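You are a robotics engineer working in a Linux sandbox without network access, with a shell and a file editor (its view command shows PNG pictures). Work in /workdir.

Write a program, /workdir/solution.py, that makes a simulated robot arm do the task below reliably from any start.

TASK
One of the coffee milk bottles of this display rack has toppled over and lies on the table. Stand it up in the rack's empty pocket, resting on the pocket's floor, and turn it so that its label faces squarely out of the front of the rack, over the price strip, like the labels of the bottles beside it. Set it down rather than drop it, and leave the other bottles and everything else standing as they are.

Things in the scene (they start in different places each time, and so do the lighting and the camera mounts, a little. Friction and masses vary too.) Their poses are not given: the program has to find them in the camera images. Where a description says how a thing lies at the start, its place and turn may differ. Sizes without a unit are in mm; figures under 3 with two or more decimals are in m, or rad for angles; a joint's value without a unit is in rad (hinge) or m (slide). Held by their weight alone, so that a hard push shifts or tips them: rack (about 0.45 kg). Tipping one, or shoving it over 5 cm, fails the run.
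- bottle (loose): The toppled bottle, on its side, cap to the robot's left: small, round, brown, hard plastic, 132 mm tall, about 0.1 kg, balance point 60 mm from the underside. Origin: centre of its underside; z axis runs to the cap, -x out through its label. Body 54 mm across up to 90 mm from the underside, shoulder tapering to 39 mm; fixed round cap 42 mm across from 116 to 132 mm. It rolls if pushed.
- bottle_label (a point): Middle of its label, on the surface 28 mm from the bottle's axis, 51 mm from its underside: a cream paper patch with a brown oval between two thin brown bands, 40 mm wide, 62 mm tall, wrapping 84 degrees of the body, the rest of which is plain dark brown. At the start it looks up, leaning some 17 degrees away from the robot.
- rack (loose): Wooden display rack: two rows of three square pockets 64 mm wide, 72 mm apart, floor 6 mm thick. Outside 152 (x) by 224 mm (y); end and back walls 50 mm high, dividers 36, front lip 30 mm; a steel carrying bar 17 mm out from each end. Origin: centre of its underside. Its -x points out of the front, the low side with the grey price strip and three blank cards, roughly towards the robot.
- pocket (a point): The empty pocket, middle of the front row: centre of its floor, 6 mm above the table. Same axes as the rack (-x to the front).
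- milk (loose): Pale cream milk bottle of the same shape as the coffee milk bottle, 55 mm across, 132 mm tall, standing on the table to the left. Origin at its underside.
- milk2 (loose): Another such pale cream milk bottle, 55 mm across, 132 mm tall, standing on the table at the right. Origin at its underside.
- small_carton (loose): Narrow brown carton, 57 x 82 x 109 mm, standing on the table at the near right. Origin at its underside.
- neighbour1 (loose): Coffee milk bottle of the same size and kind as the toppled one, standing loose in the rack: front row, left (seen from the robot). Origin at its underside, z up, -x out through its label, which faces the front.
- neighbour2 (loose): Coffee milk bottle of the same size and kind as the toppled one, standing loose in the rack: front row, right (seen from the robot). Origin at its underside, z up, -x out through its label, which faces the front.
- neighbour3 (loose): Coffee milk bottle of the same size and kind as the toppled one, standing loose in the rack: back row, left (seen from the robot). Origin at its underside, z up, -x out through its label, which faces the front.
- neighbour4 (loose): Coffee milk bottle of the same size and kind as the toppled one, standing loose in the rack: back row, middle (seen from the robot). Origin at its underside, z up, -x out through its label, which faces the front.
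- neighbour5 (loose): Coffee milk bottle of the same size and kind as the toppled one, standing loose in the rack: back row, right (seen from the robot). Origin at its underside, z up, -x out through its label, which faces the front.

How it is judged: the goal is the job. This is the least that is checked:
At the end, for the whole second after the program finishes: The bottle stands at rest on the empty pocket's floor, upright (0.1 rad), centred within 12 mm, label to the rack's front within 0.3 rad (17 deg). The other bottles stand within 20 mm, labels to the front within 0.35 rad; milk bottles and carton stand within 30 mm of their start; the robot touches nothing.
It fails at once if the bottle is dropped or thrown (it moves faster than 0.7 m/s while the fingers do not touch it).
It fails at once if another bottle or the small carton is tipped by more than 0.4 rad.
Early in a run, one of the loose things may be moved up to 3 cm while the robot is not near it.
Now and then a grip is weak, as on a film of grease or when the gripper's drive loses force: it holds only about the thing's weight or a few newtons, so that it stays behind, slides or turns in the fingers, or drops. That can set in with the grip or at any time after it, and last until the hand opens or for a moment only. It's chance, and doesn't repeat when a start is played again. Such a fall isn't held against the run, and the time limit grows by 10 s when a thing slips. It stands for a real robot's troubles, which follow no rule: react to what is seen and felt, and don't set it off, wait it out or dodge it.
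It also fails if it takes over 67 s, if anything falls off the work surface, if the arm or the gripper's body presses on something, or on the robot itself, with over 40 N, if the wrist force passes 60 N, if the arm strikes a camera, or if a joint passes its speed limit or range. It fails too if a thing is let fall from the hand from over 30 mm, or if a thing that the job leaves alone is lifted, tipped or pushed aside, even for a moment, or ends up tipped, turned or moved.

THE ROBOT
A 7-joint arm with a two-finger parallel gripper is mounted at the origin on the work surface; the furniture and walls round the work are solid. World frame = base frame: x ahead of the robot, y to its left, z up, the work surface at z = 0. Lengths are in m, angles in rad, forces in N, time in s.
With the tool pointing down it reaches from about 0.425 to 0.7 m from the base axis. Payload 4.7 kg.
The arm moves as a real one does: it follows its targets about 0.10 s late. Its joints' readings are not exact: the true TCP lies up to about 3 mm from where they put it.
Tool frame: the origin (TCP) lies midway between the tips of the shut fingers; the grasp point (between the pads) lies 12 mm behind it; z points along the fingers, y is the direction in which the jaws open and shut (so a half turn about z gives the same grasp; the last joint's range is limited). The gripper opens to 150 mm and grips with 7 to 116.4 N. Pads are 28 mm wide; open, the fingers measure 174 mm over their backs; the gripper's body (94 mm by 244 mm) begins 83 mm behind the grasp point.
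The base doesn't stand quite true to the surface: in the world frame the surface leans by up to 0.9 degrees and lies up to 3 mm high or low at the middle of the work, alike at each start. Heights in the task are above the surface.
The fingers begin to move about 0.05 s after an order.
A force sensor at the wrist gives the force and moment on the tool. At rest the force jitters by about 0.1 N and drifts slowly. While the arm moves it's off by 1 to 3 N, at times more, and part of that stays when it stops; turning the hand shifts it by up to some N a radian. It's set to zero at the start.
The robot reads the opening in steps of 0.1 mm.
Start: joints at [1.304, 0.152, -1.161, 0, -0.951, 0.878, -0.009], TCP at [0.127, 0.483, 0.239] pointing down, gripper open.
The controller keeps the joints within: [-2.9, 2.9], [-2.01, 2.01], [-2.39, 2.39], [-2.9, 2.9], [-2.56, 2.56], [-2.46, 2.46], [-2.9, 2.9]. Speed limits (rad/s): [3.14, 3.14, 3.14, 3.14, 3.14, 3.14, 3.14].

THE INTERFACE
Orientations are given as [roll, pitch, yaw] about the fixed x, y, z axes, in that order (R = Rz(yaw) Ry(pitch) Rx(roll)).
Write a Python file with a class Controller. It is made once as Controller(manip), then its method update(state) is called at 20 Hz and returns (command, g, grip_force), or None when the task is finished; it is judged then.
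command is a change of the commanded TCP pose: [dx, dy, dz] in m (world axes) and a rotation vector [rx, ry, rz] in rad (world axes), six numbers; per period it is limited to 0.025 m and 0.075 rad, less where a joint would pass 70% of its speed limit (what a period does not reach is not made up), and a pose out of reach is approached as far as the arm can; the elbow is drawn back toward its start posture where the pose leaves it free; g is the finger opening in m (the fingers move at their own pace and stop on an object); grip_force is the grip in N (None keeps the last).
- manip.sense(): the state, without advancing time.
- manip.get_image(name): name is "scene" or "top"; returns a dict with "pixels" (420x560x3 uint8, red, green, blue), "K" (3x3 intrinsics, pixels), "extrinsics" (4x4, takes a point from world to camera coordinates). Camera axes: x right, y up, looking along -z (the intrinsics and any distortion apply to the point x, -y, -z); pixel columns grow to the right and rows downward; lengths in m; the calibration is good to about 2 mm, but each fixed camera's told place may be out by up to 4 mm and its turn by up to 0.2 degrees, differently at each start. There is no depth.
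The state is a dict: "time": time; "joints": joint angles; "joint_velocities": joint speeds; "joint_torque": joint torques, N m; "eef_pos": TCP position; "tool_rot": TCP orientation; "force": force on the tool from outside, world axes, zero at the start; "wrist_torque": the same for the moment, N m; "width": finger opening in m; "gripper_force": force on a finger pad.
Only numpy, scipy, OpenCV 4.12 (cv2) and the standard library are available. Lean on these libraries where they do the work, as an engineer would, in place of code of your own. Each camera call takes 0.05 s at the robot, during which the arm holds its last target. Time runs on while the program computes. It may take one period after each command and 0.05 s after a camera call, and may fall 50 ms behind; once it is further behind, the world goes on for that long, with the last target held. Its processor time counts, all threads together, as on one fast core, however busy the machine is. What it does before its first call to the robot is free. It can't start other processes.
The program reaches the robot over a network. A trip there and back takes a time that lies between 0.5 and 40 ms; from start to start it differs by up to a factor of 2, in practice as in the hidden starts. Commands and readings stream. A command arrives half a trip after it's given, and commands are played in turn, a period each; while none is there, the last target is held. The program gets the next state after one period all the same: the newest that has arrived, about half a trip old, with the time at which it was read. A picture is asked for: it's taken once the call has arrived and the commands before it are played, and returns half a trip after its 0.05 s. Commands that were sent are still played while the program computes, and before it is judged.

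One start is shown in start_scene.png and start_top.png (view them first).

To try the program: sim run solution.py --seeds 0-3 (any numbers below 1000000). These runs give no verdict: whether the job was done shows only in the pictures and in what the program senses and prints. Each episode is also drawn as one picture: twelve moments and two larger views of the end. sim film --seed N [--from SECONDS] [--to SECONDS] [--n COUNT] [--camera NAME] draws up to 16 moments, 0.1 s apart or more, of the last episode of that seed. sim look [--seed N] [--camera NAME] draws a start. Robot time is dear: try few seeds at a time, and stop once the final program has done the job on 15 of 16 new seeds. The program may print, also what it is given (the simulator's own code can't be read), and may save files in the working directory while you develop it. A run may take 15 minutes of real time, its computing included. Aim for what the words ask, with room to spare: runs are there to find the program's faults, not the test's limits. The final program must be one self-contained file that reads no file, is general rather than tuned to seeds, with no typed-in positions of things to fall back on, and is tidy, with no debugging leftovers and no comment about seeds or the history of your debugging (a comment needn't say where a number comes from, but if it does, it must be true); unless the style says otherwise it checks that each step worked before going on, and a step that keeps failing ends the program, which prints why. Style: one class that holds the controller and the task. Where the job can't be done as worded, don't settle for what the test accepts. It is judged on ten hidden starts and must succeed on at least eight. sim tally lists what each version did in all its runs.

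View /workdir/start_scene.png

View /workdir/start_top.png

```bash
cd /workdir; ls -la; sim --help; sim run --help; sim look --help; sim film --help; nproc; python3 -V
```

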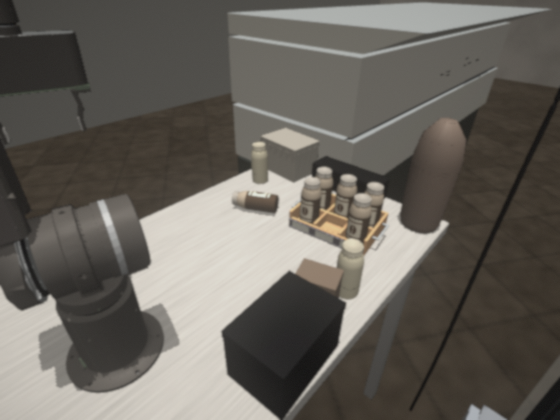

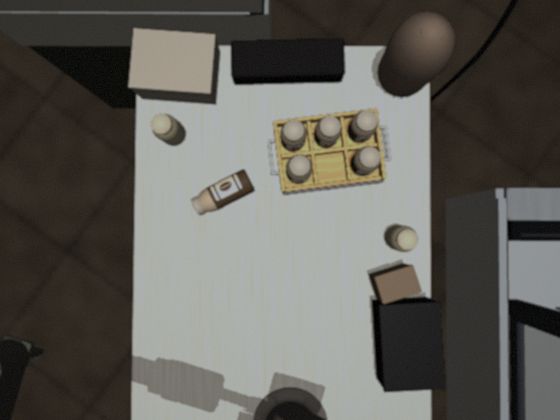

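```text
total 592
drwxr-xr-x  3 agent agent   4096 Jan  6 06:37 .
drwxr-xr-x 23 root  root    4096 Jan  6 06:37 ..
drwxr-xr-x  2 agent agent   4096 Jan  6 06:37 pics
-rw-r--r--  1 agent agent 259078 Jan  1  1970 start_scene.png
-rw-r--r--  1 agent agent 329899 Jan  1  1970 start_top.png
usage: sim [-h] {run,look,film,tally} ...

positional arguments:
  {run,look,film,tally}

options:
  -h, --help            show this help message and exit
usage: sim run [-h] [--seeds SEEDS] [--film] program

positional arguments:
  program

options:
  -h, --help     show this help message and exit
  --seeds SEEDS
  --film
usage: sim look [-h] [--seed SEED] [--camera CAMERA]

options:
  -h, --help       show this help message and exit
  --seed SEED
  --camera CAMERA
usage: sim film [-h] [--seed SEED] [--from START] [--to STOP] [--n N]
                [--camera CAMERA]

options:
  -h, --help       show this help message and exit
  --seed SEED
  --from START
  --to STOP
  --n N
  --camera CAMERA
4
Python 3.13.15
```

```bash
cd /workdir; mkdir -p data; cat > grab.py <<'E'
import numpy as np, pickle, time, os
class Controller:
    def __init__(s, manip):
        s.m=manip
    def update(s, st):
        d={n:[s.m.get_image(n) for _ in range(2)] for n in ('top','scene')}
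        d['st']=st
        k=len(os.listdir('data'))
        pickle.dump(d,open(f'data/s{k}.pkl','wb'))
        np.set_printoptions(precision=4,suppress=True)
        print(k,st)
        for n in ('top','scene'):
            print({a:b for a,b in d[n][0].items() if a!='pixels'}, np.linalg.inv(d[n][0]['extrinsics'])[:3,3])
        return None
E
sim run grab.py --seeds 0-5; ls pics data; python3 -c "import matplotlib; print(1)"; pip list 2>/dev/null
```

```text
seed 0: ran (1.52 s)
  peaks (forces smoothed over 0.04 s; joint_speed as a share of its limit): {'wrist_N': 0.07, 'joint_speed': 0.0}
  printed:
    0 {'time': 0.0, 'joints': array([ 1.3011,  0.1583, -1.1609,  0.0045, -0.9562,  0.8792, -0.0093]), 'joint_velocities': array([-0.0027, -0.0004,  0.0007, -0.0005,  0.0013,  0.0019,  0.0001]), 'joint_torque': array([  0.09  , -28.4524,  34.6866,  -0.8928,   2.9256,  -0.1083,
             0.0053]), 'eef_pos': array([0.1261, 0.481 , 0.2346]), 'tool_rot': array([ 3.1372, -0.013 , -1.83  ]), 'force': array([0., 0., 0.]), 'wrist_torque': array([-0.0014, -0.0009, -0.0021]), 'gripper_force': 0.0, 'width': 0.149985}
    {'K': array([[631.5122,   0.    , 279.0606],
           [  0.    , 631.5122, 204.8516],
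           [  0.    ,   0.    ,   1.    ]]), 'extrinsics': array([[ 0.0041, -1.    ,  0.0087,  0.0364],
           [ 0.9986,  0.0046,  0.0533, -0.4809],
           [-0.0534,  0.0085,  0.9985, -1.3508],
           [ 0.    ,  0.    ,  0.    ,  1.    ]])} [0.4079 0.05   1.3742]
    {'K': array([[343.6165,   0.    , 281.0131],
           [  0.    , 343.6165, 207.3381],
           [  0.    ,   0.    ,   1.    ]]), 'extrinsics': array([[ 0.6597, -0.7513, -0.0196, -0.2912],
           [ 0.437 ,  0.3623,  0.8233, -0.2503],
           [-0.6114, -0.5517,  0.5673, -0.6527],
           [ 0.    ,  0.    ,  0.    ,  1.    ]])} [-0.0976 -0.4882  0.5707]
seed 1: ran (1.52 s)
  peaks (forces smoothed over 0.04 s; joint_speed as a share of its limit): {'wrist_N': 0.07, 'joint_speed': 0.0}
  printed:
    1 {'time': 0.0, 'joints': array([ 1.3011,  0.1583, -1.1609,  0.0044, -0.9562,  0.8793, -0.0093]), 'joint_velocities': array([-0.0025,  0.0002,  0.0039,  0.001 ,  0.0015,  0.0007,  0.0006]), 'joint_torque': array([  0.0907, -28.4467,  34.6893,  -0.8859,   2.9307,  -0.1061,
             0.0052]), 'eef_pos': array([0.1261, 0.481 , 0.2346]), 'tool_rot': array([ 3.1372, -0.0131, -1.83  ]), 'force': array([0., 0., 0.]), 'wrist_torque': array([ 0.0021, -0.0047,  0.0014]), 'gripper_force': 0.0, 'width': 0.149985}
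    {'K': array([[631.5122,   0.    , 279.0606],
           [  0.    , 631.5122, 204.8516],
           [  0.    ,   0.    ,   1.    ]]), 'extrinsics': array([[-0.0194, -0.9997,  0.0144,  0.0268],
           [ 0.9994, -0.019 ,  0.0289, -0.4489],
           [-0.0286,  0.0149,  0.9995, -1.3595],
           [ 0.    ,  0.    ,  0.    ,  1.    ]])} [0.4102 0.0386 1.3714]
    {'K': array([[343.6165,   0.    , 281.0131],
           [  0.    , 343.6165, 207.3381],
           [  0.    ,   0.    ,   1.    ]]), 'extrinsics': array([[ 0.664 , -0.7477,  0.0036, -0.2991],
           [ 0.4189,  0.376 ,  0.8265, -0.264 ],
           [-0.6193, -0.5473,  0.5629, -0.6322],
           [ 0.    ,  0.    ,  0.    ,  1.    ]])} [-0.0823 -0.4703  0.5752]
seed 2: ran (1.52 s)
  peaks (forces smoothed over 0.04 s; joint_speed as a share of its limit): {'wrist_N': 0.07, 'joint_speed': 0.0}
  printed:
    3 {'time': 0.0, 'joints': array([ 1.3011,  0.1583, -1.1609,  0.0044, -0.9562,  0.8793, -0.0093]), 'joint_velocities': array([ 0.    ,  0.0009,  0.0031, -0.0017,  0.0013, -0.0002,  0.0001]), 'joint_torque': array([  0.0899, -28.452 ,  34.6807,  -0.8928,   2.9272,  -0.1079,
            -0.0009]), 'eef_pos': array([0.1261, 0.481 , 0.2346]), 'tool_rot': array([ 3.1372, -0.0131, -1.83  ]), 'force': array([0., 0., 0.]), 'wrist_torque': array([ 0.0005,  0.0027, -0.0015]), 'gripper_force': 0.0, 'width': 0.149985}
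    {'K': array([[631.5122,   0.    , 279.0606],
           [  0.    , 631.5122, 204.8516],
           [  0.    ,   0.    ,   1.    ]]), 'extrinsics': array([[-0.0291, -0.9996,  0.0032,  0.0391],
           [ 0.9983, -0.0289,  0.0503, -0.4633],
           [-0.0501,  0.0047,  0.9987, -1.3766],
           [ 0.    ,  0.    ,  0.    ,  1.    ]])} [0.3947 0.0322 1.398 ]
    {'K': array([[343.6165,   0.    , 281.0131],
           [  0.    , 343.6165, 207.3381],
           [  0.    ,   0.    ,   1.    ]]), 'extrinsics': array([[ 0.6674, -0.7446,  0.0102, -0.303 ],
           [ 0.421 ,  0.3886,  0.8196, -0.2432],
           [-0.6142, -0.5427,  0.5728, -0.6613],
           [ 0.    ,  0.    ,  0.    ,  1.    ]])} [-0.1016 -0.49    0.5813]
seed 3: ran (1.51 s)
  peaks (forces smoothed over 0.04 s; joint_speed as a share of its limit): {'wrist_N': 0.07, 'joint_speed': 0.0}
  printed:
    2 {'time': 0.0, 'joints': array([ 1.3011,  0.1583, -1.1609,  0.0044, -0.9562,  0.8793, -0.0093]), 'joint_velocities': array([-0.0008,  0.0013,  0.0018, -0.0013,  0.0005, -0.0017, -0.0001]), 'joint_torque': array([  0.0957, -28.4495,  34.6837,  -0.8981,   2.927 ,  -0.1045,
             0.0064]), 'eef_pos': array([0.1261, 0.481 , 0.2346]), 'tool_rot': array([ 3.1372, -0.0131, -1.83  ]), 'force': array([0., 0., 0.]), 'wrist_torque': array([-0.0014, -0.0019, -0.0029]), 'gripper_force': 0.0, 'width': 0.149985}
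    {'K': array([[631.5122,   0.    , 279.0606],
           [  0.    , 631.5122, 204.8516],
           [  0.    ,   0.    ,   1.    ]]), 'extrinsics': array([[-0.0126, -0.9999,  0.003 ,  0.0326],
           [ 0.9993, -0.0125,  0.0366, -0.4605],
           [-0.0366,  0.0035,  0.9993, -1.3775],
           [ 0.    ,  0.    ,  0.    ,  1.    ]])} [0.4102 0.0316 1.3934]
    {'K': array([[343.6165,   0.    , 281.0131],
           [  0.    , 343.6165, 207.3381],
           [  0.    ,   0.    ,   1.    ]]), 'extrinsics': array([[ 0.6936, -0.7198,  0.0287, -0.2971],
           [ 0.3896,  0.4083,  0.8255, -0.2516],
           [-0.6059, -0.5614,  0.5636, -0.6549],
           [ 0.    ,  0.    ,  0.    ,  1.    ]])} [-0.0927 -0.4788  0.5853]
seed 4: ran (1.52 s)
  peaks (forces smoothed over 0.04 s; joint_speed as a share of its limit): {'wrist_N': 0.07, 'joint_speed': 0.0}
  printed:
    5 {'time': 0.0, 'joints': array([ 1.3011,  0.1583, -1.1609,  0.0045, -0.9562,  0.8793, -0.0094]), 'joint_velocities': array([-0.0015, -0.0004,  0.0013, -0.0001,  0.0011, -0.001 , -0.0001]), 'joint_torque': array([  0.0919, -28.4566,  34.6816,  -0.8918,   2.9244,  -0.1003,
            -0.0023]), 'eef_pos': array([0.1261, 0.481 , 0.2346]), 'tool_rot': array([ 3.1372, -0.0131, -1.83  ]), 'force': array([0., 0., 0.]), 'wrist_torque': array([ 0.0055, -0.0039,  0.0059]), 'gripper_force': 0.0, 'width': 0.149985}
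    {'K': array([[631.5122,   0.    , 279.0606],
           [  0.    , 631.5122, 204.8516],
           [  0.    ,   0.    ,   1.    ]]), 'extrinsics': array([[-0.0317, -0.9994,  0.014 ,  0.0308],
           [ 0.998 , -0.0308,  0.056 , -0.4866],
           [-0.0555,  0.0158,  0.9983, -1.3443],
           [ 0.    ,  0.    ,  0.    ,  1.    ]])} [0.412  0.037  1.3688]
    {'K': array([[343.6165,   0.    , 281.0131],
           [  0.    , 343.6165, 207.3381],
           [  0.    ,   0.    ,   1.    ]]), 'extrinsics': array([[ 0.6602, -0.751 ,  0.0107, -0.3005],
           [ 0.4381,  0.3966,  0.8067, -0.257 ],
           [-0.6101, -0.5279,  0.5909, -0.6507],
           [ 0.    ,  0.    ,  0.    ,  1.    ]])} [-0.0861 -0.4673  0.595 ]
seed 5: ran (1.52 s)
  peaks (forces smoothed over 0.04 s; joint_speed as a share of its limit): {'wrist_N': 0.07, 'joint_speed': 0.0}
  printed:
    4 {'time': 0.0, 'joints': array([ 1.3011,  0.1583, -1.1609,  0.0044, -0.9562,  0.8792, -0.0094]), 'joint_velocities': array([-0.0018, -0.0012,  0.0026, -0.0005,  0.0012, -0.0028, -0.0011]), 'joint_torque': array([  0.0943, -28.458 ,  34.6869,  -0.9008,   2.9234,  -0.1093,
             0.0076]), 'eef_pos': array([0.1261, 0.481 , 0.2346]), 'tool_rot': array([ 3.1372, -0.013 , -1.83  ]), 'force': array([0., 0., 0.]), 'wrist_torque': array([-0.0005,  0.0012,  0.002 ]), 'gripper_force': 0.0, 'width': 0.149985}
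    {'K': array([[631.5122,   0.    , 279.0606],
           [  0.    , 631.5122, 204.8516],
           [  0.    ,   0.    ,   1.    ]]), 'extrinsics': array([[-0.0185, -0.9998,  0.0097,  0.0314],
           [ 0.998 , -0.0179,  0.0614, -0.4701],
           [-0.0612,  0.0108,  0.9981, -1.3723],
           [ 0.    ,  0.    ,  0.    ,  1.    ]])} [0.3857 0.0378 1.3982]
    {'K': array([[343.6165,   0.    , 281.0131],
           [  0.    , 343.6165, 207.3381],
           [  0.    ,   0.    ,   1.    ]]), 'extrinsics': array([[ 0.6481, -0.7615, -0.0049, -0.2894],
           [ 0.4155,  0.3483,  0.8403, -0.2822],
           [-0.6382, -0.5466,  0.5422, -0.6214],
           [ 0.    ,  0.    ,  0.    ,  1.    ]])} [-0.0916 -0.4618  0.5726]
6 run
data:
s0.pkl
s1.pkl
s2.pkl
s3.pkl
s4.pkl
s5.pkl

pics:
Traceback (most recent call last):
  File "<string>", line 1, in <module>
    import matplotlib; print(1)
    ^^^^^^^^^^^^^^^^^
ModuleNotFoundError: No module named 'matplotlib'
```

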